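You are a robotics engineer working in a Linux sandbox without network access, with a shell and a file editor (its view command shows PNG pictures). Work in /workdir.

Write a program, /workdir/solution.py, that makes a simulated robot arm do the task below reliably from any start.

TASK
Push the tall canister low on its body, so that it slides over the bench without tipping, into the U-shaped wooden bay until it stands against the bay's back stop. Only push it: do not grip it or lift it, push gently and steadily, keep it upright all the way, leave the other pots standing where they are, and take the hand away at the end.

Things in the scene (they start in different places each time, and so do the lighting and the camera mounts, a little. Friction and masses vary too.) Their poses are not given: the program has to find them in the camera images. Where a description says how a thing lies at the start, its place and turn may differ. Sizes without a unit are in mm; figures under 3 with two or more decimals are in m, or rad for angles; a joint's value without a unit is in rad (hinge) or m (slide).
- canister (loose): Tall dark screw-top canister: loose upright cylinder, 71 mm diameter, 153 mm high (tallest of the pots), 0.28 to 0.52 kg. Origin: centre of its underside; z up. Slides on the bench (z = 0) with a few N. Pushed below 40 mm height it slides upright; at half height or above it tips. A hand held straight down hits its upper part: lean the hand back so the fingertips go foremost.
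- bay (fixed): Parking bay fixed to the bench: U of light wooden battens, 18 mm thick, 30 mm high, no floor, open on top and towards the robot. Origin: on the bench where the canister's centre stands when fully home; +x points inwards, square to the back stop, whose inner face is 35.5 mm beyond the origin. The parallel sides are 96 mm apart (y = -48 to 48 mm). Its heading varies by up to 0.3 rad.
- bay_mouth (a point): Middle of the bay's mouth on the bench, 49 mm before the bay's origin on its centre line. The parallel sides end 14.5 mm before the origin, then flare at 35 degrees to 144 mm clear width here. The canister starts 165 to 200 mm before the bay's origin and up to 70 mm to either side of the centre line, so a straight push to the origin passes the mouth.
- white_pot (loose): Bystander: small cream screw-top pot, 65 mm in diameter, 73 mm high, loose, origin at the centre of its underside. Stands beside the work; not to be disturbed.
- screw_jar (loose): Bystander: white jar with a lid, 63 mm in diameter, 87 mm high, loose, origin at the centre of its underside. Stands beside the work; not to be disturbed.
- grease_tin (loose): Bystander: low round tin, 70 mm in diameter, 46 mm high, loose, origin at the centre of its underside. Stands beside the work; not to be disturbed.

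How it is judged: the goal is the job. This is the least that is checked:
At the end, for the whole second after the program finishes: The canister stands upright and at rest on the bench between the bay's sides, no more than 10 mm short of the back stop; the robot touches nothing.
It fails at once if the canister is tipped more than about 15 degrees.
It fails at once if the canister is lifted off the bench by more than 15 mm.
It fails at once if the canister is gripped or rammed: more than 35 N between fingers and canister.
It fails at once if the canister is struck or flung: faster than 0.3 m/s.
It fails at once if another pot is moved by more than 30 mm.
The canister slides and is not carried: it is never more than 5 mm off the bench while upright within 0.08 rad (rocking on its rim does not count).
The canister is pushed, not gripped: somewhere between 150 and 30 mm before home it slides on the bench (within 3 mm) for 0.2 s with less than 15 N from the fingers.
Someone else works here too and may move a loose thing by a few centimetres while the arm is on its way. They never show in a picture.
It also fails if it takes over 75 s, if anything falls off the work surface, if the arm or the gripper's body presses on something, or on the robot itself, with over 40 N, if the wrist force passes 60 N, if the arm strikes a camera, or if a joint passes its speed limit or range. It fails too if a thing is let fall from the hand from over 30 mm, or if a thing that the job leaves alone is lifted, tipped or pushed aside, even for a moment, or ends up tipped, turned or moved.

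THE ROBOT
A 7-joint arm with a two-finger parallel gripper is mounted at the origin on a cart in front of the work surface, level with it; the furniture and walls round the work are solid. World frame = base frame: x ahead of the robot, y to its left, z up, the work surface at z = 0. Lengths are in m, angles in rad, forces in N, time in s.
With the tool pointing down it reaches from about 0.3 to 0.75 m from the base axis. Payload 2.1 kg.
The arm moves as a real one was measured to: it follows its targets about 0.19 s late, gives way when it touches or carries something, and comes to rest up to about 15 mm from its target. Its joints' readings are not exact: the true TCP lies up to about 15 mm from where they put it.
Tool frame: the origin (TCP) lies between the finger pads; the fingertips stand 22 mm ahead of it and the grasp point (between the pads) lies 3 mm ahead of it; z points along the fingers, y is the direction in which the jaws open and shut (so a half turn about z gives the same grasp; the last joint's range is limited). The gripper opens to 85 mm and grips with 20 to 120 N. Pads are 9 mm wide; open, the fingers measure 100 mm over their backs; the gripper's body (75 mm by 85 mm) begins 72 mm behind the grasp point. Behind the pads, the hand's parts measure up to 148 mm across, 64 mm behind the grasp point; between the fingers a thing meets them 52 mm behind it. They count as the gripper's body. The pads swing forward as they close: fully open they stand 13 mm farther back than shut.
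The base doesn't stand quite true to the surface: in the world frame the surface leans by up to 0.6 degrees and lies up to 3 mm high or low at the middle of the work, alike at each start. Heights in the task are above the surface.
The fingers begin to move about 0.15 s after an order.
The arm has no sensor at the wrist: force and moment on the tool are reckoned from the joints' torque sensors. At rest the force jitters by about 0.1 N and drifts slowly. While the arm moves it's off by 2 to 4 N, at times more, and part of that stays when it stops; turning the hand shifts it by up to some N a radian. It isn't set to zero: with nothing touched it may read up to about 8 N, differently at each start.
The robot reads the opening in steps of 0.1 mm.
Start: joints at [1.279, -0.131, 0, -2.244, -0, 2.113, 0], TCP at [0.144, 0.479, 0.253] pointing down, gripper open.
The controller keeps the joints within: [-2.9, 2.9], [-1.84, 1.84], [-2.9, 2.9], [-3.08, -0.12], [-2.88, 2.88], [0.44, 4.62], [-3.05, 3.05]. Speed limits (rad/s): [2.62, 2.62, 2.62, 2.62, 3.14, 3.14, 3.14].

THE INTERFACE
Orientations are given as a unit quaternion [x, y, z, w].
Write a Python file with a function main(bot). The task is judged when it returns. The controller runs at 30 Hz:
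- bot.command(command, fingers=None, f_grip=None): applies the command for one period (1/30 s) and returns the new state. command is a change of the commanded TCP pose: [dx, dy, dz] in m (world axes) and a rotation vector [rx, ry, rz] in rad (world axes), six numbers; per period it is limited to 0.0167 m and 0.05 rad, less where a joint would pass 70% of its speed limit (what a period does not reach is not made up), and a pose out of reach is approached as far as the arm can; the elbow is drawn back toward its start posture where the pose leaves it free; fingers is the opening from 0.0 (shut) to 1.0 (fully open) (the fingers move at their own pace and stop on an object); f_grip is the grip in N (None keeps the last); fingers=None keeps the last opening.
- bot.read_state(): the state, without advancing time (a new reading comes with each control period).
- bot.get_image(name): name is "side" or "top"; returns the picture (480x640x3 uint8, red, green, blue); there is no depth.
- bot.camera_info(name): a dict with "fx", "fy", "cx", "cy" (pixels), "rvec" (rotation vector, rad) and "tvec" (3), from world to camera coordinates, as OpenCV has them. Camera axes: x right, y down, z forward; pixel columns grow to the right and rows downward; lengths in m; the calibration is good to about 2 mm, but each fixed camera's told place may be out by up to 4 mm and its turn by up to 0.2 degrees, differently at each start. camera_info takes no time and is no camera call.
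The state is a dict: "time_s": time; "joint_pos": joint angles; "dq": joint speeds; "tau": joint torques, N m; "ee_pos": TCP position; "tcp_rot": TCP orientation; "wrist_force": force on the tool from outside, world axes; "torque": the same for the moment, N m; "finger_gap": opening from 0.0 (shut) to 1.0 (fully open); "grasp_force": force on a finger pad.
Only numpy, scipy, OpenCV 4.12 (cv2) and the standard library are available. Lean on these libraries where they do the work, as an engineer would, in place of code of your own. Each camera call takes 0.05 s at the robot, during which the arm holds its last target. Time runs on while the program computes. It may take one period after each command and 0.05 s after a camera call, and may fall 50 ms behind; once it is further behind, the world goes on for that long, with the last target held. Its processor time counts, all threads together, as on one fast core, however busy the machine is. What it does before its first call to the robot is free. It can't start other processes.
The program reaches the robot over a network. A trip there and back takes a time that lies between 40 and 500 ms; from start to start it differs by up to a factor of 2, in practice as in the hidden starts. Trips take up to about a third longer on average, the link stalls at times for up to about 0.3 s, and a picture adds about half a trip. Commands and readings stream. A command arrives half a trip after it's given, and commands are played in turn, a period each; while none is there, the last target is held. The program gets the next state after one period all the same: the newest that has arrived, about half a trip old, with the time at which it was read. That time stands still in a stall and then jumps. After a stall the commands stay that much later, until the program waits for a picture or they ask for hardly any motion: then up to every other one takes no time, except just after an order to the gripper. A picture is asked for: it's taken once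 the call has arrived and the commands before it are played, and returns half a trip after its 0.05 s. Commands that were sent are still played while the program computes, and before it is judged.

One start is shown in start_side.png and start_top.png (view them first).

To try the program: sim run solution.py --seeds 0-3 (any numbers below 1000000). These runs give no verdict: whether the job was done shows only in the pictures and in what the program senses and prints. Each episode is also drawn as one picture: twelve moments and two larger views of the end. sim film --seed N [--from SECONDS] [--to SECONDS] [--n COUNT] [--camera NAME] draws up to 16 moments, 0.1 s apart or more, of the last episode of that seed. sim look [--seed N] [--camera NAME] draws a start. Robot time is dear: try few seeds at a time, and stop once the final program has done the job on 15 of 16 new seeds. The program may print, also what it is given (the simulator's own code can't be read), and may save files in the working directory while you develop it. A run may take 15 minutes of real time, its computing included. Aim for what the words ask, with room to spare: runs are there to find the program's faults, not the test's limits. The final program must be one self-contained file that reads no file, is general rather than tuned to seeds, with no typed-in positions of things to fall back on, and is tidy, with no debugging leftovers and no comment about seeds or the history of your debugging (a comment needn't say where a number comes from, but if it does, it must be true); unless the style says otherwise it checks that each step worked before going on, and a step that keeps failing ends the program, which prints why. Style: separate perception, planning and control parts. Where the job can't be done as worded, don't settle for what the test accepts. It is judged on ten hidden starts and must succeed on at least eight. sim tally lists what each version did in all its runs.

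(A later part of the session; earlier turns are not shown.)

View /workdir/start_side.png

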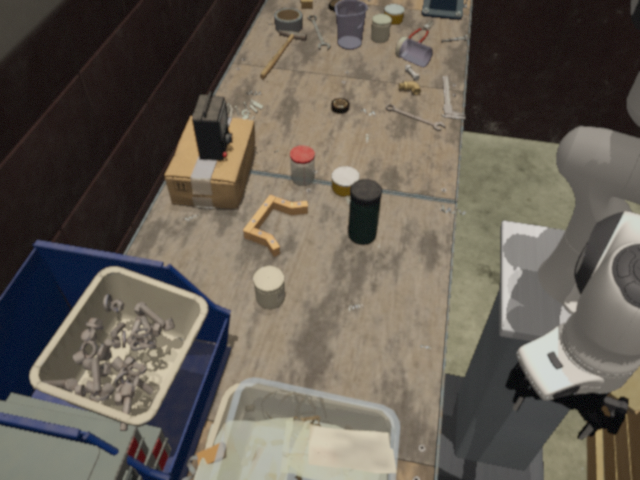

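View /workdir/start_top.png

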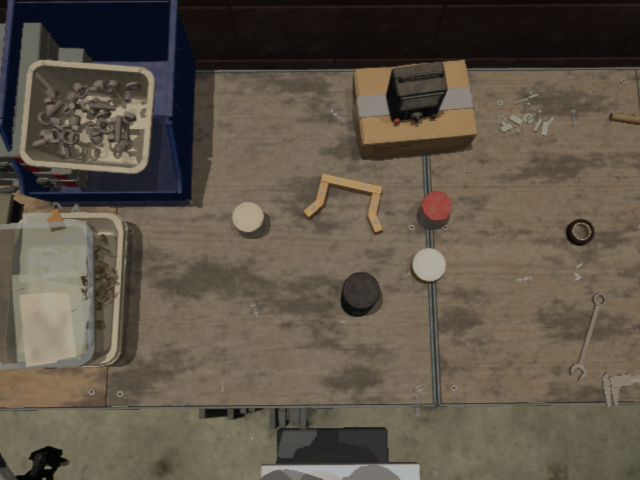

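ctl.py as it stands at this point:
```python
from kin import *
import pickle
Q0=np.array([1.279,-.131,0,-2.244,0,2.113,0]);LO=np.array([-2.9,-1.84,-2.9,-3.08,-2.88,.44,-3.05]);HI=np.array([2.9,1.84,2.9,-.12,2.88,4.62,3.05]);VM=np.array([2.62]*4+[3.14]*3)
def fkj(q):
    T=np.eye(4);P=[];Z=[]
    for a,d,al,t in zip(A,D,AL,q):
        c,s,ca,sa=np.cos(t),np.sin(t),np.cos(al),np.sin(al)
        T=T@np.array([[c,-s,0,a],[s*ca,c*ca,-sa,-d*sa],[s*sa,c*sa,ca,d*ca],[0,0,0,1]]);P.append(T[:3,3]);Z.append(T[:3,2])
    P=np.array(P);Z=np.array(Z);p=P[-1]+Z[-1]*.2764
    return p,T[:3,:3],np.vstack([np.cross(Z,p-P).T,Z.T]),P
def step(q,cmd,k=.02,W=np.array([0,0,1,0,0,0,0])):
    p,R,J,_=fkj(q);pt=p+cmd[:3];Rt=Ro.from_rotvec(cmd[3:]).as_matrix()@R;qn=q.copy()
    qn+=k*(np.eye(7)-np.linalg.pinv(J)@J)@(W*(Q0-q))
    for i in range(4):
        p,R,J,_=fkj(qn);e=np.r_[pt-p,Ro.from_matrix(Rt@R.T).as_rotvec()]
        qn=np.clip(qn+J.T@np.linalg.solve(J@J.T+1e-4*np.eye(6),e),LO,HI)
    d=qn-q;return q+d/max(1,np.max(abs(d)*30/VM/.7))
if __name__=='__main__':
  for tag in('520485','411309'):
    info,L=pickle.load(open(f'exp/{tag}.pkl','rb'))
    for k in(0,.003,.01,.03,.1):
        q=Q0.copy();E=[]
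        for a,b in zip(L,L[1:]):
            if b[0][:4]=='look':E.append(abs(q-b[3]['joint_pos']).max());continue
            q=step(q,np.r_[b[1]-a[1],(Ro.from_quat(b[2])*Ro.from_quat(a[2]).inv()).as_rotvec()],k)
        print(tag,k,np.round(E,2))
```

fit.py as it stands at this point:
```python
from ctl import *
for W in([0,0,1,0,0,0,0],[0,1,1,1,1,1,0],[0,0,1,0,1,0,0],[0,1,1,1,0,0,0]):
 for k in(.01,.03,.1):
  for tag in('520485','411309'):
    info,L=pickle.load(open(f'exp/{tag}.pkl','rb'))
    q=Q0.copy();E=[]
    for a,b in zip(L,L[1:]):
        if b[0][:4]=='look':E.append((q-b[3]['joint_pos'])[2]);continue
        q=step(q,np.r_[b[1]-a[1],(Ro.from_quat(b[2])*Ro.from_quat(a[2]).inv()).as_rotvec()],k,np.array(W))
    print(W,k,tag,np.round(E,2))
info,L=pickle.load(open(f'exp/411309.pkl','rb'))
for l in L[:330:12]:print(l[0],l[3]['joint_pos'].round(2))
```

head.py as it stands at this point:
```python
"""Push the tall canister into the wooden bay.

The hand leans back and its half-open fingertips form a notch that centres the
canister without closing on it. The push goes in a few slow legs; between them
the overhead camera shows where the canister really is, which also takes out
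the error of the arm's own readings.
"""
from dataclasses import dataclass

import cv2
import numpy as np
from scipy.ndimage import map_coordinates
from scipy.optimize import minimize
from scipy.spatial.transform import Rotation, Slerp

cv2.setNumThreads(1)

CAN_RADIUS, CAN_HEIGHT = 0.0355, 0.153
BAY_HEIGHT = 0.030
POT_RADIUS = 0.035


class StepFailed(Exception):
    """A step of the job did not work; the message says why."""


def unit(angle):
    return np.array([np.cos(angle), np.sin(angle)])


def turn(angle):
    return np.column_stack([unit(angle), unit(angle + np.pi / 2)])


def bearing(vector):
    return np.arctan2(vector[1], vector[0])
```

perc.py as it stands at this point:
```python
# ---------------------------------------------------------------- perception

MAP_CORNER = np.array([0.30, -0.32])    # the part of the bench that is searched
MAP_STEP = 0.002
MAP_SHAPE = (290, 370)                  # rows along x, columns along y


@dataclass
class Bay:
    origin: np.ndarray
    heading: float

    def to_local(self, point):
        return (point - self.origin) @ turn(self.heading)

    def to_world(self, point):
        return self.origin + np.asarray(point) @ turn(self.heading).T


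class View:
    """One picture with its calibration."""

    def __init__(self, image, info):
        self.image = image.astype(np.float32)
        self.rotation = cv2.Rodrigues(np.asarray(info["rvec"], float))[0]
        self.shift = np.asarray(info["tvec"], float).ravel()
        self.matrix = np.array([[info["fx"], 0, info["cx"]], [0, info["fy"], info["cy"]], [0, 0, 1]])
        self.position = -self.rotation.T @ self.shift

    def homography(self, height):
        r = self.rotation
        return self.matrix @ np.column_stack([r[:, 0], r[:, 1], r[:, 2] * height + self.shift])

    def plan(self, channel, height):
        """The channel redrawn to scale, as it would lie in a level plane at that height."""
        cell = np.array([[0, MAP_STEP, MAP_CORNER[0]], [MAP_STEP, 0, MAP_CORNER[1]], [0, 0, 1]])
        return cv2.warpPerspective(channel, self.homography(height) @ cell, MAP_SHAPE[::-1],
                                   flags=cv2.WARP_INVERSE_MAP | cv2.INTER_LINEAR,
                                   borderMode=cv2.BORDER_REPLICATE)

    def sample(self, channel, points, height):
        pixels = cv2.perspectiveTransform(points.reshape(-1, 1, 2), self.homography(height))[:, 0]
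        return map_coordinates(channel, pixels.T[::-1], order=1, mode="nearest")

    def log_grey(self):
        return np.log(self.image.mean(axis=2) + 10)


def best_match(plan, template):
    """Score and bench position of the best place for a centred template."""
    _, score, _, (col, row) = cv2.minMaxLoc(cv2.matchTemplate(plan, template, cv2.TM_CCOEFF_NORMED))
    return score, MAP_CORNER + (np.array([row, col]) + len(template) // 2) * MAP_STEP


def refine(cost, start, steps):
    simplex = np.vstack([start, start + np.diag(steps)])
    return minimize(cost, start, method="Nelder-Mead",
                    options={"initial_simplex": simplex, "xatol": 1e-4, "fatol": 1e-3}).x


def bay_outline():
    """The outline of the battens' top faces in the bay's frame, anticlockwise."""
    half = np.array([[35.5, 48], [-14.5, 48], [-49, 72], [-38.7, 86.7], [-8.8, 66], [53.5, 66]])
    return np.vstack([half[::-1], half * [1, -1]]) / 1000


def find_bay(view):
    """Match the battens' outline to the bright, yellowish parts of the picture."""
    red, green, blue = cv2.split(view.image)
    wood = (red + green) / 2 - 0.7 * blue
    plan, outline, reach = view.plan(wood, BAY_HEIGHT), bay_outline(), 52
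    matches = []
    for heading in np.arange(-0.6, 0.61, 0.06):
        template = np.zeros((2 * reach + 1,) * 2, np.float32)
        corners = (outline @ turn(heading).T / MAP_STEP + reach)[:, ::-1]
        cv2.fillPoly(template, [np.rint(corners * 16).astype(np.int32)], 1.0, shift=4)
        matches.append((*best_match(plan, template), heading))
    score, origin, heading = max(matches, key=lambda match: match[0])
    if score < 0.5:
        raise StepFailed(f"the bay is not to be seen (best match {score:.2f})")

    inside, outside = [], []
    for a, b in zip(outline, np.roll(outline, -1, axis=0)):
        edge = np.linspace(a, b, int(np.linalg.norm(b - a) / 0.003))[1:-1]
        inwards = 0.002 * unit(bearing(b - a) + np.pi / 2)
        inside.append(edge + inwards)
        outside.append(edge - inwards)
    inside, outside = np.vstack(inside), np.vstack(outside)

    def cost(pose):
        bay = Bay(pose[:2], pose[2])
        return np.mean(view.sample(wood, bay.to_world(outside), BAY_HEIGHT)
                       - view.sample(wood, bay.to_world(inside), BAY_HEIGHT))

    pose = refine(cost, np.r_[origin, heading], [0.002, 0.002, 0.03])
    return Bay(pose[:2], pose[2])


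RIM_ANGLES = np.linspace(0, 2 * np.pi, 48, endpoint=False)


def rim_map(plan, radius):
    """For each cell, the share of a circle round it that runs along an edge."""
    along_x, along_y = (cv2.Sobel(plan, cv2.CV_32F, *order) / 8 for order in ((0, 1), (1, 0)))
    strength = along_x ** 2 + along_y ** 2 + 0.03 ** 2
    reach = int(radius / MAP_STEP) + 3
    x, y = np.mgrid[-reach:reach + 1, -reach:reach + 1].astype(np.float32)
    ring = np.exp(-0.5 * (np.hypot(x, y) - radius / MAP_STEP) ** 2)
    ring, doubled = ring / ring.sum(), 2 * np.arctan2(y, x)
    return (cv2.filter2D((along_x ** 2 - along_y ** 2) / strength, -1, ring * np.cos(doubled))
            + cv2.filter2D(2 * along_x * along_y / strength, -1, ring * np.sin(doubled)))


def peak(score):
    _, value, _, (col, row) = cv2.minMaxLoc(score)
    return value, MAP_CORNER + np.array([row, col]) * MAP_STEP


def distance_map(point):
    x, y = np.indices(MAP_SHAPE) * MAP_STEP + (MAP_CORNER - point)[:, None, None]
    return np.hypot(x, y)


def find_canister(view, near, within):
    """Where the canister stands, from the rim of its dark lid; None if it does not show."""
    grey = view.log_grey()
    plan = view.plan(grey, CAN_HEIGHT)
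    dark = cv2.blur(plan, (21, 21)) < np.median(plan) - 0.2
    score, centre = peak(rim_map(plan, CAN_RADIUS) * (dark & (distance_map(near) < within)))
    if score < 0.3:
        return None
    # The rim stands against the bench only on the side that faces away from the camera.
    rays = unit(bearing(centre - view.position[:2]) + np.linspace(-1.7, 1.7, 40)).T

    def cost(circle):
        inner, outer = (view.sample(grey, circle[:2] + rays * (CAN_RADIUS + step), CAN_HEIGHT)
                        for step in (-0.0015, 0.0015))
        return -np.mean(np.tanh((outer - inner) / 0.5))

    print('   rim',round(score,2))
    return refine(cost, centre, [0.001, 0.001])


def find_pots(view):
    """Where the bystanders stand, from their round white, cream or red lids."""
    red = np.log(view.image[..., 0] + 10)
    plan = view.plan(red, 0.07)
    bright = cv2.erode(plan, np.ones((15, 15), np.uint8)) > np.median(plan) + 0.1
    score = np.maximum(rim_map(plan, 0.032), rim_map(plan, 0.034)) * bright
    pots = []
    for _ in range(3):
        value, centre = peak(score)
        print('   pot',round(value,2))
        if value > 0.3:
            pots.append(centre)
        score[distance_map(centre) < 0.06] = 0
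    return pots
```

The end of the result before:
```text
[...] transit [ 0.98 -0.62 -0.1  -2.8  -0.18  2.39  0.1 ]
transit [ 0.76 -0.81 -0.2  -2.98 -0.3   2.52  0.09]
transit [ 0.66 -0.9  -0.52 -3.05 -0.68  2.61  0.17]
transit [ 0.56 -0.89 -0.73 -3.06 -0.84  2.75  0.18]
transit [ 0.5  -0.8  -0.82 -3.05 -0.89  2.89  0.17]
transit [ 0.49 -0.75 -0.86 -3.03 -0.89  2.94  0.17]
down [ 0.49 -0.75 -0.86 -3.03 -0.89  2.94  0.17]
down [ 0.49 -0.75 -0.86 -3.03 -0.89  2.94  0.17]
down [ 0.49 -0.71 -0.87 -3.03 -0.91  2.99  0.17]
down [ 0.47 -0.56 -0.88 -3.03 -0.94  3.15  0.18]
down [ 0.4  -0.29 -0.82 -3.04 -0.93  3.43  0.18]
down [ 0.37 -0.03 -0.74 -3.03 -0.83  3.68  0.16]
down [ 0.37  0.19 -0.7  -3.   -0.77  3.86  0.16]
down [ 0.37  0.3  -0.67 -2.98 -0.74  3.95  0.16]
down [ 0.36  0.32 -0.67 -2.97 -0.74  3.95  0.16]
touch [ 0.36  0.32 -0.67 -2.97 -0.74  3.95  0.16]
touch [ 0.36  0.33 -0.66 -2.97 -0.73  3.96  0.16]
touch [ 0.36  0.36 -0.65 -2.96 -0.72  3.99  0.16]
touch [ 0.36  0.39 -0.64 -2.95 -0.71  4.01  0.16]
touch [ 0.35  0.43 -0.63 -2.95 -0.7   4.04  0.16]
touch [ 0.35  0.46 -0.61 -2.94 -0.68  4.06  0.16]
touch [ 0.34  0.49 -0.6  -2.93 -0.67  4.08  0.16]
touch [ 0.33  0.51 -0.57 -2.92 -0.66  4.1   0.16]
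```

```bash
cd /workdir; cat >> ctl.py <<'E'
def step2(q,pt,Rt,k,W,lam=1e-4,lo4=-3.05):
    p,R,J,_=fkj(q);qn=q+k*(np.eye(7)-np.linalg.pinv(J)@J)@(W*(Q0-q));lo=LO.copy();lo[3]=lo4
    for i in range(3):
        p,R,J,_=fkj(qn);e=np.r_[pt-p,Ro.from_matrix(Rt@R.T).as_rotvec()]
        d=J.T@np.linalg.solve(J@J.T+lam*np.eye(6),e);bad=(qn+d<lo)|(qn+d>HI)
        if bad.any():J=J*~bad;d=J.T@np.linalg.solve(J@J.T+lam*np.eye(6),e)
        qn=np.clip(qn+d,lo,HI)
    d=qn-q;return q+d/max(1,np.max(abs(d)*30/VM/.7))
E
cat > fit.py <<'E'
from ctl import *
for W in([0,0,1,0,0,0,0],[0,1,1,1,1,1,0],[0,0,1,0,1,0,0],[1,1,1,1,1,1,1],[0,1,1,1,1,1,1]):
 for k in(.003,.01,.03,):
  for tag in('520485','411309'):
    info,L=pickle.load(open(f'exp/{tag}.pkl','rb'))
    q=Q0.copy();E=[]
    for b in L[1:]:
        if b[0][:4]=='look':E.append((q-b[3]['joint_pos'])[2]);continue
        q=step2(q,b[1],Ro.from_quat(b[2]).as_matrix(),k,np.array(W))
    print(W,k,tag,np.round(E,2))
E
python3 fit.py | tail -30
```

```text
[0, 0, 1, 0, 0, 0, 0] 0.003 520485 [-0.07 -0.02  0.06  0.08  0.09  0.23  0.33]
[0, 0, 1, 0, 0, 0, 0] 0.003 411309 [-0.16  0.2   0.09 -0.22 -0.34 -0.24 -0.39]
[0, 0, 1, 0, 0, 0, 0] 0.01 520485 [-0.07 -0.01  0.07  0.11  0.13  0.28  0.39]
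[0, 0, 1, 0, 0, 0, 0] 0.01 411309 [-0.1   0.2   0.2  -0.05 -0.2  -0.18 -0.3 ]
[0, 0, 1, 0, 0, 0, 0] 0.03 520485 [-0.08 -0.    0.08  0.13  0.17  0.31  0.4 ]
[0, 0, 1, 0, 0, 0, 0] 0.03 411309 [ 0.05  0.32  0.38  0.05 -0.17 -0.2  -0.32]
[0, 1, 1, 1, 1, 1, 0] 0.003 520485 [-0.06 -0.01  0.04  0.04  0.03  0.11  0.17]
[0, 1, 1, 1, 1, 1, 0] 0.003 411309 [-0.12  0.16  0.16 -0.06 -0.17 -0.09 -0.13]
[0, 1, 1, 1, 1, 1, 0] 0.01 520485 [-0.02 -0.    0.01  0.   -0.01  0.03  0.07]
[0, 1, 1, 1, 1, 1, 0] 0.01 411309 [0.01 0.15 0.39 0.22 0.04 0.   0.01]
[0, 1, 1, 1, 1, 1, 0] 0.03 520485 [ 0.03 -0.04 -0.03 -0.   -0.02 -0.1  -0.04]
[0, 1, 1, 1, 1, 1, 0] 0.03 411309 [0.1  0.49 0.68 0.31 0.07 0.01 0.01]
[0, 0, 1, 0, 1, 0, 0] 0.003 520485 [-0.05 -0.01  0.02 -0.02 -0.05 -0.01 -0.02]
[0, 0, 1, 0, 1, 0, 0] 0.003 411309 [-0.12  0.12  0.06 -0.21 -0.3  -0.16 -0.24]
[0, 0, 1, 0, 1, 0, 0] 0.01 520485 [-0.   -0.01 -0.06 -0.13 -0.22 -0.28 -0.5 ]
[0, 0, 1, 0, 1, 0, 0] 0.01 411309 [ 0.04  0.06  0.2   0.04 -0.07 -0.03 -0.03]
[0, 0, 1, 0, 1, 0, 0] 0.03 520485 [ 0.07 -0.07 -0.2  -0.24 -0.46 -0.43 -0.53]
[0, 0, 1, 0, 1, 0, 0] 0.03 411309 [ 0.1   0.36  0.52  0.21  0.02  0.01 -0.  ]
[1, 1, 1, 1, 1, 1, 1] 0.003 520485 [-0.11 -0.16 -0.2  -0.3  -0.38 -0.34 -0.52]
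[1, 1, 1, 1, 1, 1, 1] 0.003 411309 [-0.13  0.09 -0.   -0.36 -0.47 -0.27 -0.42]
[1, 1, 1, 1, 1, 1, 1] 0.01 520485 [-0.18 -0.35 -0.45 -0.61 -0.72 -0.46 -0.52]
[1, 1, 1, 1, 1, 1, 1] 0.01 411309 [-0.01  0.    0.04 -0.33 -0.42 -0.19 -0.36]
[1, 1, 1, 1, 1, 1, 1] 0.03 520485 [-0.28 -0.54 -0.79 -0.82 -0.7  -0.47 -0.52]
[1, 1, 1, 1, 1, 1, 1] 0.03 411309 [ 0.1   0.12  0.07 -0.32 -0.39 -0.14 -0.41]
[0, 1, 1, 1, 1, 1, 1] 0.003 520485 [-0.02  0.02  0.05  0.02 -0.01 -0.   -0.02]
[0, 1, 1, 1, 1, 1, 1] 0.003 411309 [-0.11  0.14  0.15 -0.07 -0.17 -0.09 -0.12]
[0, 1, 1, 1, 1, 1, 1] 0.01 520485 [ 0.07  0.04  0.   -0.06 -0.14 -0.39 -0.53]
[0, 1, 1, 1, 1, 1, 1] 0.01 411309 [ 0.03  0.16  0.38  0.19  0.01 -0.03 -0.04]
[0, 1, 1, 1, 1, 1, 1] 0.03 520485 [ 0.23 -0.03 -0.1  -0.15 -0.4  -0.47 -0.52]
[0, 1, 1, 1, 1, 1, 1] 0.03 411309 [ 0.1   0.5   0.6   0.24  0.02 -0.02 -0.04]
```

```bash
cd /workdir; cat > solution.py <<'E'
"""Push the tall canister into the wooden bay.

The hand leans back and its half-open fingertips form a notch that centres the
canister without closing on it. The push goes in a few slow legs; between them
the cameras show where the canister really is, which also takes out the error
of the arm's own readings.
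"""
from collections import deque
from dataclasses import dataclass, replace

import cv2
import numpy as np
from scipy.ndimage import map_coordinates
from scipy.optimize import minimize
from scipy.spatial.transform import Rotation, Slerp

cv2.setNumThreads(1)

CAN_RADIUS = 0.0355
CAN_RIM_HEIGHT = 0.150      # the lid's rounded edge, a little below its top
BAY_HEIGHT = 0.030
POT_RADIUS = 0.035
POT_HEIGHT = 0.070          # about the middle of the three


class StepFailed(Exception):
    """A step of the job did not work; the message says why."""


def unit(angle):
    return np.array([np.cos(angle), np.sin(angle)])


def turn(angle):
    return np.column_stack([unit(angle), unit(angle + np.pi / 2)])


def bearing(vector):
    return np.arctan2(vector[1], vector[0])


# ---------------------------------------------------------------- perception

MAP_CORNER = np.array([0.30, -0.37])    # the part of the bench that is searched
MAP_STEP = 0.002
MAP_SHAPE = (290, 400)                  # rows along x, columns along y


@dataclass(frozen=True)
class Bay:
    origin: np.ndarray
    heading: float

    def to_local(self, point):
        return (point - self.origin) @ turn(self.heading)

    def to_world(self, point):
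        return self.origin + np.asarray(point) @ turn(self.heading).T


class View:
    """One picture with its calibration."""

    def __init__(self, image, info):
        self.image = image.astype(np.float32)
        self.rotation = cv2.Rodrigues(np.asarray(info["rvec"], float))[0]
        self.shift = np.asarray(info["tvec"], float).ravel()
        self.matrix = np.array([[info["fx"], 0, info["cx"]], [0, info["fy"], info["cy"]], [0, 0, 1]])
        self.position = -self.rotation.T @ self.shift

    def homography(self, height):
        r = self.rotation
        return self.matrix @ np.column_stack([r[:, 0], r[:, 1], r[:, 2] * height + self.shift])

    def plan(self, channel, height):
        """The channel redrawn to scale, as it would lie in a level plane at that height."""
        cell = np.array([[0, MAP_STEP, MAP_CORNER[0]], [MAP_STEP, 0, MAP_CORNER[1]], [0, 0, 1]])
        return cv2.warpPerspective(channel, self.homography(height) @ cell, MAP_SHAPE[::-1],
                                   flags=cv2.WARP_INVERSE_MAP | cv2.INTER_LINEAR,
                                   borderMode=cv2.BORDER_REPLICATE)

    def sample(self, channel, points, height):
        pixels = cv2.perspectiveTransform(points.reshape(-1, 1, 2), self.homography(height))[:, 0]
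        return map_coordinates(channel, pixels.T[::-1], order=1, mode="nearest")


def peak(score):
    """The highest value of a map and its place on the bench."""
    _, value, _, (col, row) = cv2.minMaxLoc(score)
    return value, MAP_CORNER + np.array([row, col]) * MAP_STEP


def distance_map(point):
    return np.hypot(*(np.indices(MAP_SHAPE) * MAP_STEP + (MAP_CORNER - point)[:, None, None]))


def rim_map(plan, radius):
    """For each cell, how much of a circle round it runs along an edge (1 at most)."""
    along_x, along_y = (cv2.Sobel(plan, cv2.CV_32F, *order) / 8 for order in ((0, 1), (1, 0)))
    strength = along_x ** 2 + along_y ** 2 + 0.03 ** 2
    reach = int(radius / MAP_STEP) + 3
    x, y = np.mgrid[-reach:reach + 1, -reach:reach + 1].astype(np.float32)
    ring = np.exp(-0.5 * (np.hypot(x, y) - radius / MAP_STEP) ** 2)
    ring, doubled = ring / ring.sum(), 2 * np.arctan2(y, x)
    return (cv2.filter2D((along_x ** 2 - along_y ** 2) / strength, -1, ring * np.cos(doubled))
            + cv2.filter2D(2 * along_x * along_y / strength, -1, ring * np.sin(doubled)))


def refine(cost, start, steps):
    simplex = np.vstack([start, start + np.diag(steps)])
    return minimize(cost, start, method="Nelder-Mead",
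                    options={"initial_simplex": simplex, "xatol": 1e-4, "fatol": 1e-3}).x


def bay_outline():
    """The outline of the battens' top faces in the bay's frame, anticlockwise."""
    half = np.array([[35.5, 48], [-14.5, 48], [-49, 72], [-38.7, 86.7], [-8.8, 66], [53.5, 66]])
    return np.vstack([half[::-1], half * [1, -1]]) / 1000


def find_bay(view):
    """Match the battens' outline to the bright, yellowish parts of the picture; None if it won't."""
    red, green, blue = cv2.split(view.image)
    wood = (red + green) / 2 - 0.7 * blue
    plan, outline, reach = view.plan(wood, BAY_HEIGHT), bay_outline(), 52
    matches = []
    for heading in np.arange(-0.6, 0.61, 0.06):
        template = np.zeros((2 * reach + 1,) * 2, np.float32)
        corners = (outline @ turn(heading).T / MAP_STEP + reach)[:, ::-1]
        cv2.fillPoly(template, [np.rint(corners * 16).astype(np.int32)], 1.0, shift=4)
        score, corner = peak(cv2.matchTemplate(plan, template, cv2.TM_CCOEFF_NORMED))
        matches.append((score, *(corner + reach * MAP_STEP), heading))
    score, *rough = max(matches)
    if score < 0.45:
        return None

    inside, outside = [], []
    for a, b in zip(outline, np.roll(outline, -1, axis=0)):
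        edge = np.linspace(a, b, int(np.linalg.norm(b - a) / 0.003))[1:-1]
        inwards = 0.002 * unit(bearing(b - a) + np.pi / 2)
        inside.append(edge + inwards)
        outside.append(edge - inwards)
    inside, outside = np.vstack(inside), np.vstack(outside)

    def cost(pose):
        bay = Bay(pose[:2], pose[2])
        return np.mean(view.sample(wood, bay.to_world(outside), BAY_HEIGHT)
                       - view.sample(wood, bay.to_world(inside), BAY_HEIGHT))

    pose = refine(cost, np.array(rough), [0.002, 0.002, 0.03])
    return Bay(pose[:2], pose[2])


def find_canister(view, near, within):
    """Where the canister stands, from the rim of its dark lid; None if that does not show."""
    grey = np.log(view.image.mean(axis=2) + 10)
    plan = view.plan(grey, CAN_RIM_HEIGHT)
    dark = cv2.blur(plan, (21, 21)) < np.median(plan) - 0.15
    score, rough = peak(rim_map(plan, CAN_RADIUS) * (dark & (distance_map(near) < within)))
    if score < 0.45:
        return None
    # The rim stands against the bench only on the side that faces away from the camera.
    rays = unit(bearing(rough - view.position[:2]) + np.linspace(-1.7, 1.7, 40)).T

    def cost(centre):
        inner, outer = (view.sample(grey, centre + rays * (CAN_RADIUS + step), CAN_RIM_HEIGHT)
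                        for step in (-0.0015, 0.0015))
        return -np.mean(np.tanh((outer - inner) / 0.5))

    return refine(cost, rough, [0.001, 0.001])


def find_pots(view, known):
    """Where the bystanders stand, from their white, cream or red lids.

    A known pot is sought near its last place, and keeps that place if it is hidden.
    """
    plan = view.plan(np.log(view.image[..., 0] + 10), POT_HEIGHT)
    bright = cv2.erode(plan, np.ones((15, 15), np.uint8)) > np.median(plan) + 0.1
    score = np.maximum(rim_map(plan, 0.032), rim_map(plan, 0.034)) * bright
    pots = []
    for last in known + [None] * (3 - len(known)):
        value, centre = peak(score if last is None else score * (distance_map(last) < 0.07))
        if value > 0.5:
            pots.append(centre)
            score[distance_map(centre) < 0.06] = 0
        elif last is not None:
            pots.append(last)
    return pots


class Scene:
    """The bay, the canister and the pots as last seen.

    The bay is the mean of what the two cameras see. Loose things are measured
    from the bay in the same camera, so that its mounting error drops out.
    """

    def __init__(self, bot):
        self.bot = bot
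        self.bay_in = {}
        for name in ("side", "top", "side", "top"):
            if name not in self.bay_in and (bay := find_bay(self.view(name))):
                self.bay_in[name] = bay
        if not self.bay_in:
            raise StepFailed("neither camera shows the bay")
        origins = np.array([bay.origin for bay in self.bay_in.values()])
        if np.linalg.norm(origins[0] - origins[-1]) > 0.03:
            raise StepFailed("the cameras disagree on where the bay is")
        self.bay = Bay(origins.mean(axis=0), np.mean([bay.heading for bay in self.bay_in.values()]))
        self.canister, self.pots = None, []
        self.look(self.bay.to_world([-0.18, 0]), within=0.16)

    def view(self, name):
        return View(self.bot.get_image(name), self.bot.camera_info(name))

    def look(self, near=None, within=0.10):
        """Find the canister afresh, from above if possible, and return its place."""
        near = self.canister if near is None else near
        for name in ("top", "side", "top"):
            if name not in self.bay_in:
                continue
            view, error = self.view(name), self.bay_in[name].origin - self.bay.origin
            if name == "top":
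                self.pots = find_pots(view, self.pots)
            found = find_canister(view, near + error, within)
            if found is not None:
                self.canister = found - error
                return self.canister
        raise StepFailed("neither camera shows the canister standing upright")


# ------------------------------------------------------------------ planning

OPENING = 0.52              # 44 mm between the pads: a notch, far too narrow to take the canister
TIP_AHEAD = 0.019           # fingertips ahead of the TCP at that opening
SEAT = 0.030                # fingertips to the centre of a canister that sits in the notch
STANDOFF = 0.070            # the same distance while the hand waits behind it
LEAN = 0.65
HOVER_LEAN = 0.10
HOVER_HEIGHT = 0.21
LOW_HEIGHT = 0.04           # clear of the bench whatever the arm's error
PUSH_LIFT = 0.016           # above where the tips touch the bench; below the back stop's top edge
SEATING_PUSH = 0.030
GATE = -0.065               # here, along the bay's axis, the canister is to be on the centre line
LAST_STRETCH = -0.022       # from here the hand is square to the back stop
MIN_WRIST_REACH = 0.212     # any nearer the shoulder, the elbow folds to its limit

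# The canister and the low parts of the hand from above, as discs (ahead, left, radius).
FOOTPRINT = np.array([[0, 0, CAN_RADIUS], [-0.08, 0.05, 0.025], [-0.08, -0.05, 0.025],
                      [-0.11, 0, 0.045], [-0.15, 0, 0.045]])


@dataclass(frozen=True)
class HandPose:
    """The point between the fingertips, the way the hand faces and how far it leans back."""
    place: np.ndarray
    height: float
    heading: float
    lean: float = LEAN

    @property
    def tip(self):
        return np.r_[self.place, self.height]

    @property
    def rotation(self):
        return Rotation.from_euler("xyz", [np.pi, -self.lean, self.heading])

    def wrist_reach(self):
        """Distance from the arm's shoulder to its wrist."""
        wrist = self.tip - self.rotation.apply([0.088, 0, 0.295])
        return np.linalg.norm(wrist - [0, 0, 0.333])


def behind(centre, distance, height, heading):
    return HandPose(centre - distance * unit(heading), height, heading)


def route(bay, canister, heading):
    """The canister's next places on its way in, each with the hand's heading there."""
    along = bay.to_local(canister)[0]
    stops = []
    if along + SEATING_PUSH < GATE - 0.015:
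        stops = [(canister + SEATING_PUSH * unit(heading), heading), (bay.to_world([GATE, 0]), heading)]
    if along < LAST_STRETCH - 0.01:
        stops.append((bay.to_world([LAST_STRETCH, 0]), bay.heading))
    return stops


def pot_clearance(bay, canister, heading, pots):
    """The least room that hand and canister leave to any pot between the standoff and home."""
    stops = [(canister - (STANDOFF - SEAT) * unit(heading), heading),
             *route(bay, canister, heading), (bay.origin, bay.heading)]
    corners = np.array([[*place, facing] for place, facing in stops])
    room = np.inf
    for x, y, facing in np.linspace(corners[:-1], corners[1:], 8).reshape(-1, 3):
        discs = [x, y] + FOOTPRINT[:, :2] @ turn(facing).T
        for pot in pots:
            room = min(room, np.min(np.linalg.norm(discs - pot, axis=1) - FOOTPRINT[:, 2]) - POT_RADIUS)
    return room


def plan_standoff(bay, canister, pots):
    """The pose behind the canister from which to push: in reach, clear of the pots, facing the bay."""
    local = bay.to_local(canister)
    slant = bearing([max(GATE - local[0], 0.06), -local[1]])
    wanted = bay.heading + 0.7 * slant
    for least_room in (0.02, 0.005):
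        for swerve in sorted(np.linspace(-0.5, 0.5, 21), key=abs):
            pose = behind(canister, STANDOFF, LOW_HEIGHT, wanted + swerve)
            if (pose.wrist_reach() > MIN_WRIST_REACH
                    and pot_clearance(bay, canister, pose.heading, pots) > least_room):
                return pose
    raise StepFailed("there is no way to get behind the canister, in reach and clear of the pots")


# ------------------------------------------------------------------- control

PERIOD = 1 / 30
FREE_SPEED, NEAR_SPEED, PUSH_SPEED, FEEL_SPEED = 0.20, 0.07, 0.03, 0.010
TURN_SPEED = 0.6
TRIM_GAIN = 0.7             # 1/s, slow enough for the arm's lag and the network's
TOUCH_FORCE, BLOCKED_FORCE, COLLISION_FORCE = 5.5, 9.0, 25.0


class Arm:
    """Straight moves of the fingertips, trimmed by the arm's readings and watched for force."""

    def __init__(self, bot):
        self.bot = bot
        self.target, self.target_rotation = self.tip(), self.rotation()
        self.trail = deque([self.target], maxlen=40)
        self.forces = deque([bot.read_state()["wrist_force"]], maxlen=5)

    def rotation(self):
        return Rotation.from_quat(self.bot.read_state()["tcp_rot"])

    def tip(self):
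        return self.bot.read_state()["ee_pos"] + self.rotation().apply([0, 0, TIP_AHEAD])

    def force(self):
        return np.mean(self.forces, axis=0)

    def step(self, target, rotation, trim=True):
        shift = (target - rotation.apply([0, 0, TIP_AHEAD])
                 - self.target + self.target_rotation.apply([0, 0, TIP_AHEAD]))
        if trim:
            # Readings come late, so the error is taken to the nearest of the recent targets.
            errors = np.array(self.trail) - self.tip()
            error = errors[np.argmin(np.linalg.norm(errors, axis=1))]
            shift += TRIM_GAIN * PERIOD * np.clip(error, -0.01, 0.01)
        spin = (rotation * self.target_rotation.inv()).as_rotvec()
        state = self.bot.command(np.r_[shift, spin], fingers=OPENING, f_grip=20)
        self.target, self.target_rotation = target, rotation
        self.trail.append(target)
        self.forces.append(state["wrist_force"])

    def hold(self, seconds):
        for _ in range(round(seconds / PERIOD)):
            self.step(self.target, self.target_rotation, trim=False)

    def glide(self, pose, speed, stop=lambda: False, trim=True):
        """Move to the pose, easing in and out. True if `stop` cut the move short."""
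        start, rotation = self.target, pose.rotation
        turning = Slerp([0, 1], Rotation.concatenate([self.target_rotation, rotation]))
        seconds = max(np.linalg.norm(pose.tip - start) / speed,
                      (rotation * self.target_rotation.inv()).magnitude() / TURN_SPEED, PERIOD)
        pace = np.convolve(np.ones(int(np.ceil(seconds / PERIOD))), np.hanning(14))
        for share in np.minimum(np.cumsum(pace) / pace.sum(), 1):
            self.step(start + share * (pose.tip - start), turning(share), trim)
            if stop():
                return True
        return False

    def move(self, pose, speed, force_limit=COLLISION_FORCE):
        """A move in which the hand should meet no more than a sliding canister."""
        base = self.force()
        if self.glide(pose, speed, lambda: np.linalg.norm(self.force() - base) > force_limit,
                      trim=speed < FREE_SPEED):
            raise StepFailed(f"the hand met more than {force_limit:.0f} N on its way")

    def check_at(self, pose, speed):
        """Make sure that the hand has come to the pose, and make up what it fell short."""
        for _ in range(3):
            self.hold(0.7)
            if (np.linalg.norm(self.tip() - pose.tip) < 0.02
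                    and (self.rotation() * pose.rotation.inv()).magnitude() < 0.08):
                return
            self.hold(0.5)
            self.target, self.target_rotation = self.tip(), self.rotation()
            self.trail.append(self.target)
            self.move(pose, speed)
        raise StepFailed("the arm does not get to the pose it is sent to")

    def feel(self, pose):
        """Creep towards the pose until something firm resists. True if it did."""
        way = (pose.tip - self.target) / np.linalg.norm(pose.tip - self.target)
        base = self.force()

        def resisted():
            return (base - self.force()) @ way > TOUCH_FORCE

        while True:
            stopped = self.glide(pose, FEEL_SPEED, resisted)
            self.hold(0.7)
            if resisted() or not stopped:
                return resisted()


# ------------------------------------------------------------------- the job

ATTEMPTS = 3
LAST_START = 48.0           # s; a later attempt would not be over in time


class Job:
    def __init__(self, bot):
        self.arm, self.scene = Arm(bot), Scene(bot)
        self.height = None      # for pushing, in the arm's readings; known once the bench is felt
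        self.lowered = False

    def standoff(self):
        return plan_standoff(self.scene.bay, self.scene.canister, self.scene.pots)

    def come_down(self):
        """Go over the standoff, look whether anything has been moved, and come down leaning back."""
        for _ in range(3):
            pose = self.standoff()
            hover = replace(pose, height=HOVER_HEIGHT, lean=HOVER_LEAN)
            self.arm.move(hover, FREE_SPEED)
            self.scene.look()
            if np.linalg.norm(self.standoff().place - pose.place) < 0.01:
                break
        else:
            raise StepFailed("the canister does not stay in one place")
        self.lowered = True
        self.arm.move(replace(pose, height=LOW_HEIGHT + 0.01, lean=0.4), 1.5 * NEAR_SPEED)
        self.arm.move(pose, NEAR_SPEED)
        self.arm.check_at(pose, NEAR_SPEED)

    def feel_bench(self):
        """Touch the bench behind the canister to learn its height in the arm's readings."""
        pose = self.present_pose()
        if not self.arm.feel(replace(pose, height=-0.035)):
            raise StepFailed("the fingertips did not find the bench")
        touched = self.arm.tip()[2]
        if touched > 0.03:
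            raise StepFailed("the fingertips met something above the bench")
        self.height = touched + PUSH_LIFT
        self.arm.move(replace(pose, height=self.height), NEAR_SPEED, force_limit=np.inf)
        self.arm.hold(0.5)

    def present_pose(self):
        _, pitch, heading = self.arm.target_rotation.as_euler("xyz")
        return HandPose(self.arm.target[:2], self.arm.target[2], heading, -pitch)

    def line_up(self):
        """Stand behind the canister where it is now; returns the hand's heading."""
        for _ in range(4):
            self.scene.look()
            pose, now = replace(self.standoff(), height=self.height), self.present_pose()
            if np.linalg.norm(pose.place - now.place) < 0.006 and abs(pose.heading - now.heading) < 0.08:
                return now.heading
            too_near = STANDOFF - (self.scene.canister - now.place) @ unit(now.heading)
            if too_near > 0.02:
                self.back_off(too_near - 0.015)
            self.arm.move(pose, NEAR_SPEED)
        raise StepFailed("the canister does not stay in one place")

    def push(self, heading):
        """Slide the canister along its route and then against the back stop."""
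        bay = self.scene.bay
        offset, tolerance = np.zeros(2), 0.022      # canister less the notch as the arm reckons it
        for place, facing in route(bay, self.scene.canister, heading):
            self.arm.move(behind(place - offset, SEAT, self.height, facing), PUSH_SPEED, BLOCKED_FORCE)
            self.arm.hold(0.3)
            seen = self.scene.look(place) - self.arm.tip()[:2] - SEAT * unit(facing)
            if np.abs((seen - offset) @ turn(facing)).max() > tolerance:
                raise StepFailed("the canister is not in the notch between the fingertips")
            offset, tolerance = seen, 0.012
        if not self.arm.feel(behind(bay.to_world([0.025, 0]) - offset, SEAT, self.height, bay.heading)):
            raise StepFailed("the canister did not meet the back stop")

    def back_off(self, distance):
        now = self.present_pose()
        self.arm.glide(replace(now, place=now.place - distance * unit(now.heading)), NEAR_SPEED)

    def check_home(self):
        along, across = self.scene.bay.to_local(self.scene.look())
        if along < -0.004 or abs(across) > 0.018:
            raise StepFailed(f"the canister stands {-1000 * along:.0f} mm short of the back stop "
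                             f"and {1000 * across:.0f} mm off the centre line")
        print(f"The canister is home: {-1000 * along:.1f} mm from the back stop, "
              f"{1000 * across:.1f} mm off the centre line.")

    def attempt(self):
        if not self.lowered:
            self.come_down()
        if self.height is None:
            self.feel_bench()
        heading = self.line_up()
        try:
            self.push(heading)
        finally:
            self.back_off(STANDOFF - SEAT + 0.015)
        self.check_home()

    def withdraw(self):
        if self.lowered:
            self.arm.glide(replace(self.present_pose(), height=HOVER_HEIGHT, lean=0.4), FREE_SPEED, trim=False)
        self.arm.hold(0.7)


def main(bot):
    try:
        job = Job(bot)
    except StepFailed as why:
        print(f"Stopped before moving: {why}.")
        return
    for number in range(1, ATTEMPTS + 1):
        try:
            job.attempt()
            break
        except StepFailed as why:
            print(f"Attempt {number} failed: {why}.")
            if number == ATTEMPTS or bot.read_state()["time_s"] > LAST_START:
                print("Giving up.")
                break
    job.withdraw()
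E
cat > offline.py <<'E'
# kinematic stand-in: runs the planner and controller on made-up layouts
import sys,io,contextlib,numpy as np,solution as S
from ctl import *
from multiprocessing import Pool
W=np.array([0,1,1,1,1,1,0])
class Bot:
    def __init__(s,bay,can,k):
        s.q=Q0.copy();p,R,_,_=fkj(s.q);s.p=p;s.R=R;s.t=0;s.bay=bay;s.can=can;s.k=k;s.Q=[];s.E=[];s.C=[];s.up(np.zeros(3))
    def up(s,f):
        p,R,_,P=fkj(s.q);s.P=P;s.st=dict(ee_pos=p,tcp_rot=Ro.from_matrix(R).as_quat(),wrist_force=f,time_s=s.t)
    def read_state(s):return s.st
    def command(s,c,**k):
        s.t+=1/30;s.p=s.p+c[:3];s.R=Ro.from_rotvec(c[3:]).as_matrix()@s.R;s.q=step2(s.q,s.p,s.R,s.k,W)
        p,R,_,P=fkj(s.q);tip=p+R[:,2]*.019;f=np.zeros(3);f[2]=max(0,.004-tip[2])*2000
        h=np.arctan2(R[1,0],R[0,0]);d=(s.can-tip[:2])@S.turn(h)
        if tip[2]<.1 and d[0]<.03 and abs(d[1])<.03:
            s.can=tip[:2]+.03*S.unit(h);l=s.bay.to_local(s.can)
            if l[0]>0:f[:2]=-l[0]*1500*S.unit(h);s.can=s.bay.to_world([0,l[1]])
        s.Q.append(s.q);s.E.append(np.linalg.norm(p-s.p))
        lo=[P[4],P[6],(P[4]+P[3])/2];s.C.append([min(np.hypot(*a[:2]) if a[2]<.4 else 1 for a in lo),max(P[6][1],P[4][1]) if tip[2]<.1 else 0])
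        s.up(f);return s.st
class Scene:
    def __init__(s,b):s.b=b;s.bay=b.bay;s.canister=b.can;s.pots=[b.bay.to_world(p) for p in([-.1,.18],[-.13,-.18],[0,-.17])]
    def look(s,near=None):s.b.t+=.7;s.canister=s.b.can;return s.canister
S.Scene=Scene
def run(i):
    r=np.random.default_rng(i);bay=S.Bay(np.array([r.uniform(.65,.72),r.uniform(-.1,.1)]),r.uniform(-.3,.3))
    l=np.array([r.uniform(-.2,-.165),r.uniform(-.07,.07)])+(i%2)*.035*S.unit(r.uniform(0,7));c=bay.to_world(l);b=Bot(bay,c,r.uniform(.004,.012))
    o=io.StringIO()
    with contextlib.redirect_stdout(o):S.main(b)
    Q=np.array(b.Q);m=np.minimum(Q-LO,HI-Q).min(0);C=np.array(b.C)
    return i,c.round(2),round(bay.heading,2),l.round(2),'t',round(b.t),'margin',m[3:].round(2),'v',(abs(np.diff(Q,axis=0))*30/VM).max().round(2),'e',round(max(b.E)*1e3),C[:,0].min().round(2),C[:,1].max().round(2),'' if o.getvalue().startswith('The can') else o.getvalue()
if __name__=='__main__':
    for r in Pool(4).map(run,range(int(sys.argv[1]))):print(*r)
E
OMP_NUM_THREADS=1 python3 offline.py 100
```

```text
0 [0.51 0.05] -0.28 [-0.2   0.04] t 34 margin [0.37 0.69 1.62 0.4 ] v 0.7 e 8 0.32 0.17 
1 [0.48 0.11] -0.21 [-0.2  -0.02] t 33 margin [0.23 0.47 1.58 0.25] v 0.7 e 1 0.27 0.14 
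2 [ 0.47 -0.06] 0.19 [-0.2   0.01] t 37 margin [0.03 2.03 0.6  1.82] v 0.7 e 66 0.17 0.0 
3 [ 0.45 -0.14] 0.18 [-0.21 -0.05] t 35 margin [0.18 2.03 0.95 1.32] v 0.54 e 0 0.22 0.0 
4 [ 0.52 -0.04] 0.29 [-0.2   0.02] t 34 margin [0.15 2.07 0.72 1.76] v 0.7 e 19 0.2 0.02 
5 [0.49 0.01] 0.01 [-0.22 -0.05] t 34 margin [0.03 0.89 0.34 0.78] v 0.7 e 6 0.18 0.15 
6 [0.51 0.05] -0.08 [-0.19  0.07] t 34 margin [0.33 0.42 1.54 0.36] v 0.7 e 20 0.3 0.16 
7 [0.54 0.02] 0.17 [-0.16 -0.03] t 32 margin [0.36 0.54 1.53 0.5 ] v 0.7 e 20 0.32 0.13 
8 [0.51 0.17] -0.11 [-0.17  0.05] t 33 margin [0.48 0.69 1.62 0.49] v 0.7 e 9 0.35 0.27 
9 [ 0.57 -0.02] 0.06 [-0.14  0.03] t 32 margin [0.41 0.34 1.39 0.3 ] v 0.7 e 24 0.33 0.05 
10 [ 0.53 -0.09] 0.2 [-0.19  0.  ] t 34 margin [0.32 0.59 1.62 0.43] v 0.7 e 8 0.3 0.0 
11 [ 0.5  -0.05] 0.06 [-0.16 -0.04] t 33 margin [0.11 1.6  0.75 1.72] v 0.7 e 34 0.2 0.07 
12 [0.47 0.1 ] -0.19 [-0.19 -0.02] t 33 margin [0.18 0.37 1.54 0.2 ] v 0.7 e 4 0.26 0.14 
13 [ 0.56 -0.  ] 0.19 [-0.16 -0.05] t 33 margin [0.44 0.61 1.58 0.5 ] v 0.7 e 11 0.35 0.12 
14 [ 0.54 -0.03] 0.12 [-0.17  0.02] t 33 margin [0.26 0.09 1.43 0.41] v 0.7 e 39 0.28 0.06 
15 [0.52 0.12] -0.09 [-0.18  0.04] t 33 margin [0.42 0.67 1.61 0.42] v 0.7 e 8 0.33 0.2 
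16 [0.51 0.05] -0.24 [-0.19  0.02] t 33 margin [0.31 0.66 1.63 0.33] v 0.7 e 8 0.3 0.13 
17 [ 0.49 -0.1 ] 0.03 [-0.22 -0.02] t 35 margin [0.08 1.73 0.79 1.73] v 0.7 e 45 0.19 0.01 
18 [0.49 0.13] -0.13 [-0.2   0.07] t 34 margin [0.4  0.6  1.6  0.44] v 0.7 e 17 0.33 0.24 
19 [0.49 0.05] -0.14 [-0.19 -0.06] t 33 margin [0.03 0.97 0.27 1.09] v 0.7 e 5 0.18 0.2 
20 [0.49 0.02] -0.23 [-0.18 -0.01] t 33 margin [0.18 0.17 1.49 0.13] v 0.7 e 18 0.25 0.06 
21 [0.53 0.04] 0.13 [-0.17  0.04] t 33 margin [0.31 0.21 1.47 0.21] v 0.7 e 16 0.29 0.07 
22 [ 0.5  -0.02] -0.25 [-0.18 -0.01] t 33 margin [0.21 0.14 1.47 0.15] v 0.7 e 20 0.26 0.03 
23 [0.54 0.07] -0.22 [-0.16  0.01] t 32 margin [0.41 0.7  1.63 0.36] v 0.7 e 3 0.33 0.15 
24 [ 0.49 -0.02] 0.04 [-0.18  0.01] t 33 margin [0.03 0.75 0.46 0.58] v 0.7 e 137 0.18 0.07 
25 [ 0.48 -0.1 ] -0.17 [-0.18 -0.04] t 33 margin [0.03 0.79 0.42 0.74] v 0.7 e 18 0.18 0.03 
26 [0.53 0.03] -0.26 [-0.18  0.04] t 33 margin [0.4  0.63 1.6  0.42] v 0.7 e 15 0.33 0.16 
27 [0.55 0.03] -0.23 [-0.16  0.04] t 33 margin [0.45 0.62 1.55 0.41] v 0.7 e 16 0.34 0.15 
28 [ 0.52 -0.02] 0.16 [-0.2  -0.06] t 34 margin [0.34 0.6  1.58 0.42] v 0.7 e 11 0.31 0.13 
29 [ 0.5  -0.05] 0.01 [-0.16 -0.05] t 33 margin [0.11 0.67 0.52 0.65] v 0.7 e 31 0.2 0.08 
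30 [0.5  0.07] -0.24 [-0.18  0.04] t 33 margin [0.35 0.62 1.6  0.39] v 0.7 e 18 0.31 0.18 
31 [ 0.56 -0.07] 0.1 [-0.15  0.03] t 32 margin [0.22 2.42 0.69 2.79] v 0.7 e 0 0.22 0.0 
32 [0.47 0.05] -0.07 [-0.19  0.03] t 33 margin [0.17 0.44 1.55 0.21] v 0.7 e 32 0.25 0.11 
33 [ 0.46 -0.01] 0.24 [-0.22  0.03] t 35 margin [0.03 1.98 0.66 1.8 ] v 0.7 e 103 0.16 0.04 
34 [0.47 0.1 ] -0.15 [-0.18 -0.  ] t 32 margin [0.19 0.48 1.57 0.23] v 0.7 e 15 0.26 0.13 
35 [ 0.56 -0.1 ] 0.26 [-0.13 -0.06] t 33 margin [0.38 0.72 1.64 0.53] v 0.7 e 8 0.37 0.02 
36 [ 0.48 -0.04] 0.24 [-0.19  0.03] t 33 margin [0.03 2.08 0.59 1.8 ] v 0.7 e 111 0.17 0.01 
37 [0.49 0.06] -0.26 [-0.21 -0.03] t 34 margin [0.2  0.32 1.53 0.2 ] v 0.7 e 5 0.26 0.1 
38 [ 0.5  -0.01] 0.13 [-0.18  0.06] t 33 margin [0.2  0.17 1.48 0.16] v 0.7 e 12 0.26 0.04 
39 [0.52 0.03] -0.22 [-0.16 -0.01] t 32 margin [0.28 0.18 1.47 0.17] v 0.7 e 9 0.28 0.06 
40 [0.5  0.01] 0.27 [-0.2   0.03] t 34 margin [0.06 1.95 0.48 1.8 ] v 0.7 e 10 0.19 0.07 
41 [0.54 0.17] -0.22 [-0.2   0.07] t 34 margin [0.63 0.88 1.56 0.61] v 0.69 e 0 0.4 0.3 
42 [ 0.54 -0.11] 0.22 [-0.18 -0.06] t 34 margin [0.35 0.74 1.61 0.54] v 0.7 e 4 0.37 0.03 
43 [0.55 0.  ] -0.29 [-0.17  0.05] t 33 margin [0.45 0.65 1.6  0.45] v 0.7 e 10 0.34 0.14 
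44 [ 0.49 -0.09] -0.06 [-0.17 -0.05] t 33 margin [0.09 0.67 0.53 0.63] v 0.7 e 31 0.19 0.05 
45 [ 0.55 -0.04] 0.16 [-0.15 -0.02] t 32 margin [0.39 0.61 1.6  0.45] v 0.7 e 15 0.33 0.06 
46 [ 0.55 -0.  ] -0.14 [-0.18  0.06] t 33 margin [0.42 0.55 1.55 0.39] v 0.7 e 12 0.33 0.12 
47 [0.49 0.15] -0.02 [-0.22  0.09] t 35 margin [0.39 0.5  1.53 0.43] v 0.7 e 19 0.32 0.25 
48 [0.5  0.04] 0.01 [-0.18  0.02] t 33 margin [0.22 0.21 1.49 0.17] v 0.7 e 29 0.26 0.07 
49 [0.53 0.05] -0.06 [-0.14  0.03] t 32 margin [0.36 0.5  1.56 0.34] v 0.7 e 26 0.32 0.12 
50 [0.54 0.03] 0.03 [-0.17 -0.04] t 33 margin [0.31 0.4  1.5  0.49] v 0.7 e 19 0.3 0.15 
51 [0.54 0.06] -0.15 [-0.19  0.08] t 34 margin [0.47 0.61 1.56 0.47] v 0.7 e 10 0.35 0.19 
52 [0.49 0.02] 0.01 [-0.2   0.01] t 33 margin [0.17 0.02 1.44 0.1 ] v 0.7 e 19 0.25 0.04 
53 [ 0.47 -0.03] -0.1 [-0.17 -0.09] t 34 margin [0.03 0.88 0.39 1.02] v 0.7 e 6 0.18 0.15 
54 [ 0.48 -0.01] -0.25 [-0.18 -0.06] t 35 margin [0.03 0.94 0.32 1.12] v 0.7 e 79 0.17 0.15 
55 [0.53 0.07] -0.17 [-0.17 -0.03] t 33 margin [0.29 0.18 1.41 0.37] v 0.7 e 34 0.29 0.12 
56 [ 0.53 -0.14] 0.29 [-0.17  0.01] t 33 margin [0.32 0.84 1.67 0.48] v 0.65 e 0 0.34 0.0 
57 [ 0.53 -0.03] 0.2 [-0.17  0.02] t 33 margin [0.13 1.95 0.58 1.8 ] v 0.7 e 18 0.2 0.04 
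58 [0.49 0.15] -0.15 [-0.19  0.05] t 34 margin [0.4  0.7  1.63 0.44] v 0.7 e 9 0.33 0.25 
59 [0.52 0.09] -0.23 [-0.17 -0.01] t 32 margin [0.33 0.46 1.56 0.26] v 0.7 e 1 0.3 0.13 
60 [ 0.53 -0.  ] -0.27 [-0.17  0.05] t 33 margin [0.4  0.52 1.58 0.42] v 0.7 e 23 0.33 0.14 
61 [0.53 0.05] 0.1 [-0.15  0.01] t 32 margin [0.27 0.16 1.42 0.34] v 0.7 e 22 0.28 0.06 
62 [0.5  0.04] 0.17 [-0.19  0.03] t 33 margin [0.18 0.05 1.41 0.25] v 0.7 e 14 0.26 0.05 
63 [0.52 0.12] -0.18 [-0.17 -0.01] t 32 margin [0.35 0.52 1.58 0.3 ] v 0.7 e 1 0.31 0.15 
64 [0.55 0.1 ] -0.26 [-0.19  0.05] t 34 margin [0.53 0.82 1.62 0.52] v 0.7 e 0 0.37 0.23 
65 [0.45 0.05] -0.08 [-0.21  0.03] t 34 margin [0.08 0.37 1.51 0.18] v 0.7 e 37 0.23 0.11 
66 [0.54 0.08] -0.26 [-0.18 -0.  ] t 33 margin [0.39 0.58 1.59 0.32] v 0.7 e 1 0.32 0.14 
67 [ 0.45 -0.06] 0.01 [-0.22  0.02] t 35 margin [0.03 1.78 0.64 1.83] v 0.7 e 157 0.16 0.01 
68 [0.5  0.12] 0.1 [-0.18  0.07] t 33 margin [0.33 0.3  1.46 0.35] v 0.7 e 30 0.3 0.18 
69 [ 0.55 -0.05] 0.22 [-0.14 -0.02] t 32 margin [0.4  0.68 1.62 0.49] v 0.7 e 9 0.34 0.04 
70 [0.51 0.1 ] -0.11 [-0.17  0.03] t 32 margin [0.37 0.57 1.57 0.37] v 0.7 e 21 0.32 0.18 
71 [ 0.53 -0.05] 0.16 [-0.14 -0.03] t 32 margin [0.36 0.54 1.57 0.45] v 0.7 e 27 0.32 0.06 
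72 [ 0.52 -0.04] -0.16 [-0.2   0.03] t 34 margin [0.28 0.31 1.52 0.22] v 0.7 e 12 0.29 0.04 
73 [ 0.55 -0.05] -0.14 [-0.13 -0.03] t 32 margin [0.37 0.42 1.53 0.42] v 0.7 e 16 0.32 0.08 
74 [ 0.54 -0.01] 0.11 [-0.18  0.01] t 33 margin [0.25 0.1  1.45 0.37] v 0.7 e 23 0.28 0.07 
75 [ 0.5  -0.05] 0.1 [-0.16  0.03] t 33 margin [0.18 0.02 1.39 0.36] v 0.7 e 36 0.26 0.0 
76 [0.54 0.02] 0.11 [-0.17 -0.06] t 33 margin [0.37 0.52 1.54 0.44] v 0.7 e 14 0.32 0.16 
77 [0.49 0.03] -0.15 [-0.22 -0.01] t 34 margin [0.16 0.13 1.47 0.13] v 0.7 e 10 0.24 0.06 
78 [0.51 0.06] 0.01 [-0.17 -0.02] t 34 margin [0.19 0.03 1.37 0.43] v 0.7 e 96 0.26 0.08 Attempt 1 failed: the hand met more than 25 N on its way.
The canister is home: -0.0 mm from the back stop, -0.0 mm off the centre line.

79 [ 0.55 -0.16] 0.25 [-0.18 -0.03] t 34 margin [0.33 1.01 1.67 0.58] v 0.6 e 0 0.39 0.0 
80 [ 0.53 -0.04] -0.28 [-0.18  0.01] t 33 margin [0.33 0.4  1.54 0.27] v 0.7 e 8 0.3 0.05 
81 [ 0.48 -0.13] 0.25 [-0.21 -0.02] t 35 margin [0.18 2.15 1.08 1.44] v 0.63 e 0 0.21 0.0 
82 [0.55 0.09] -0.17 [-0.17 -0.01] t 32 margin [0.39 0.31 1.45 0.25] v 0.7 e 7 0.32 0.11 
83 [ 0.48 -0.09] 0.08 [-0.19  0.01] t 34 margin [0.03 1.95 0.55 1.79] v 0.7 e 4 0.18 0.0 
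84 [0.54 0.02] 0.15 [-0.17 -0.04] t 33 margin [0.35 0.57 1.56 0.42] v 0.7 e 13 0.31 0.14 
85 [0.5  0.03] -0.02 [-0.16  0.03] t 32 margin [0.23 0.25 1.46 0.21] v 0.7 e 42 0.27 0.09 
86 [ 0.51 -0.1 ] 0.07 [-0.19 -0.02] t 34 margin [0.14 1.82 0.82 1.73] v 0.7 e 20 0.2 0.0 
87 [0.52 0.11] -0.2 [-0.17  0.02] t 33 margin [0.42 0.77 1.65 0.42] v 0.7 e 2 0.33 0.2 
88 [0.49 0.04] 0.11 [-0.18  0.02] t 33 margin [0.17 0.12 1.44 0.11] v 0.7 e 41 0.25 0.06 
89 [0.53 0.04] 0.14 [-0.16  0.01] t 32 margin [0.12 2.38 0.59 2.68] v 0.7 e 10 0.2 0.03 
90 [0.49 0.06] 0.01 [-0.19  0.03] t 33 margin [0.21 0.34 1.54 0.2 ] v 0.7 e 31 0.26 0.1 
91 [0.51 0.1 ] 0.19 [-0.15  0.05] t 32 margin [0.3  0.22 1.46 0.28] v 0.7 e 34 0.3 0.14 
92 [ 0.5  -0.13] -0.09 [-0.19 -0.06] t 34 margin [0.18 0.7  0.47 0.56] v 0.7 e 27 0.21 0.02 
93 [0.57 0.05] -0.02 [-0.15  0.04] t 32 margin [0.46 0.62 1.58 0.41] v 0.7 e 10 0.35 0.12 
94 [0.47 0.01] 0.13 [-0.2  -0.02] t 34 margin [0.03 0.59 0.51 0.53] v 0.7 e 106 0.16 0.11 
95 [0.47 0.1 ] -0.16 [-0.22 -0.02] t 34 margin [0.16 0.36 1.53 0.19] v 0.7 e 4 0.25 0.13 
96 [0.52 0.05] 0.03 [-0.18  0.  ] t 33 margin [0.24 0.11 1.4  0.3 ] v 0.7 e 28 0.27 0.05 
97 [ 0.55 -0.09] 0.01 [-0.15 -0.08] t 34 margin [0.37 0.43 1.54 0.51] v 0.7 e 19 0.32 0.07 
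98 [0.52 0.06] -0.26 [-0.19 -0.06] t 34 margin [0.24 0.09 1.4  0.3 ] v 0.7 e 27 0.27 0.14 
99 [0.5 0. ] 0.01 [-0.19 -0.01] t 33 margin [0.04 0.76 0.44 0.68] v 0.7 e 17 0.18 0.1
```

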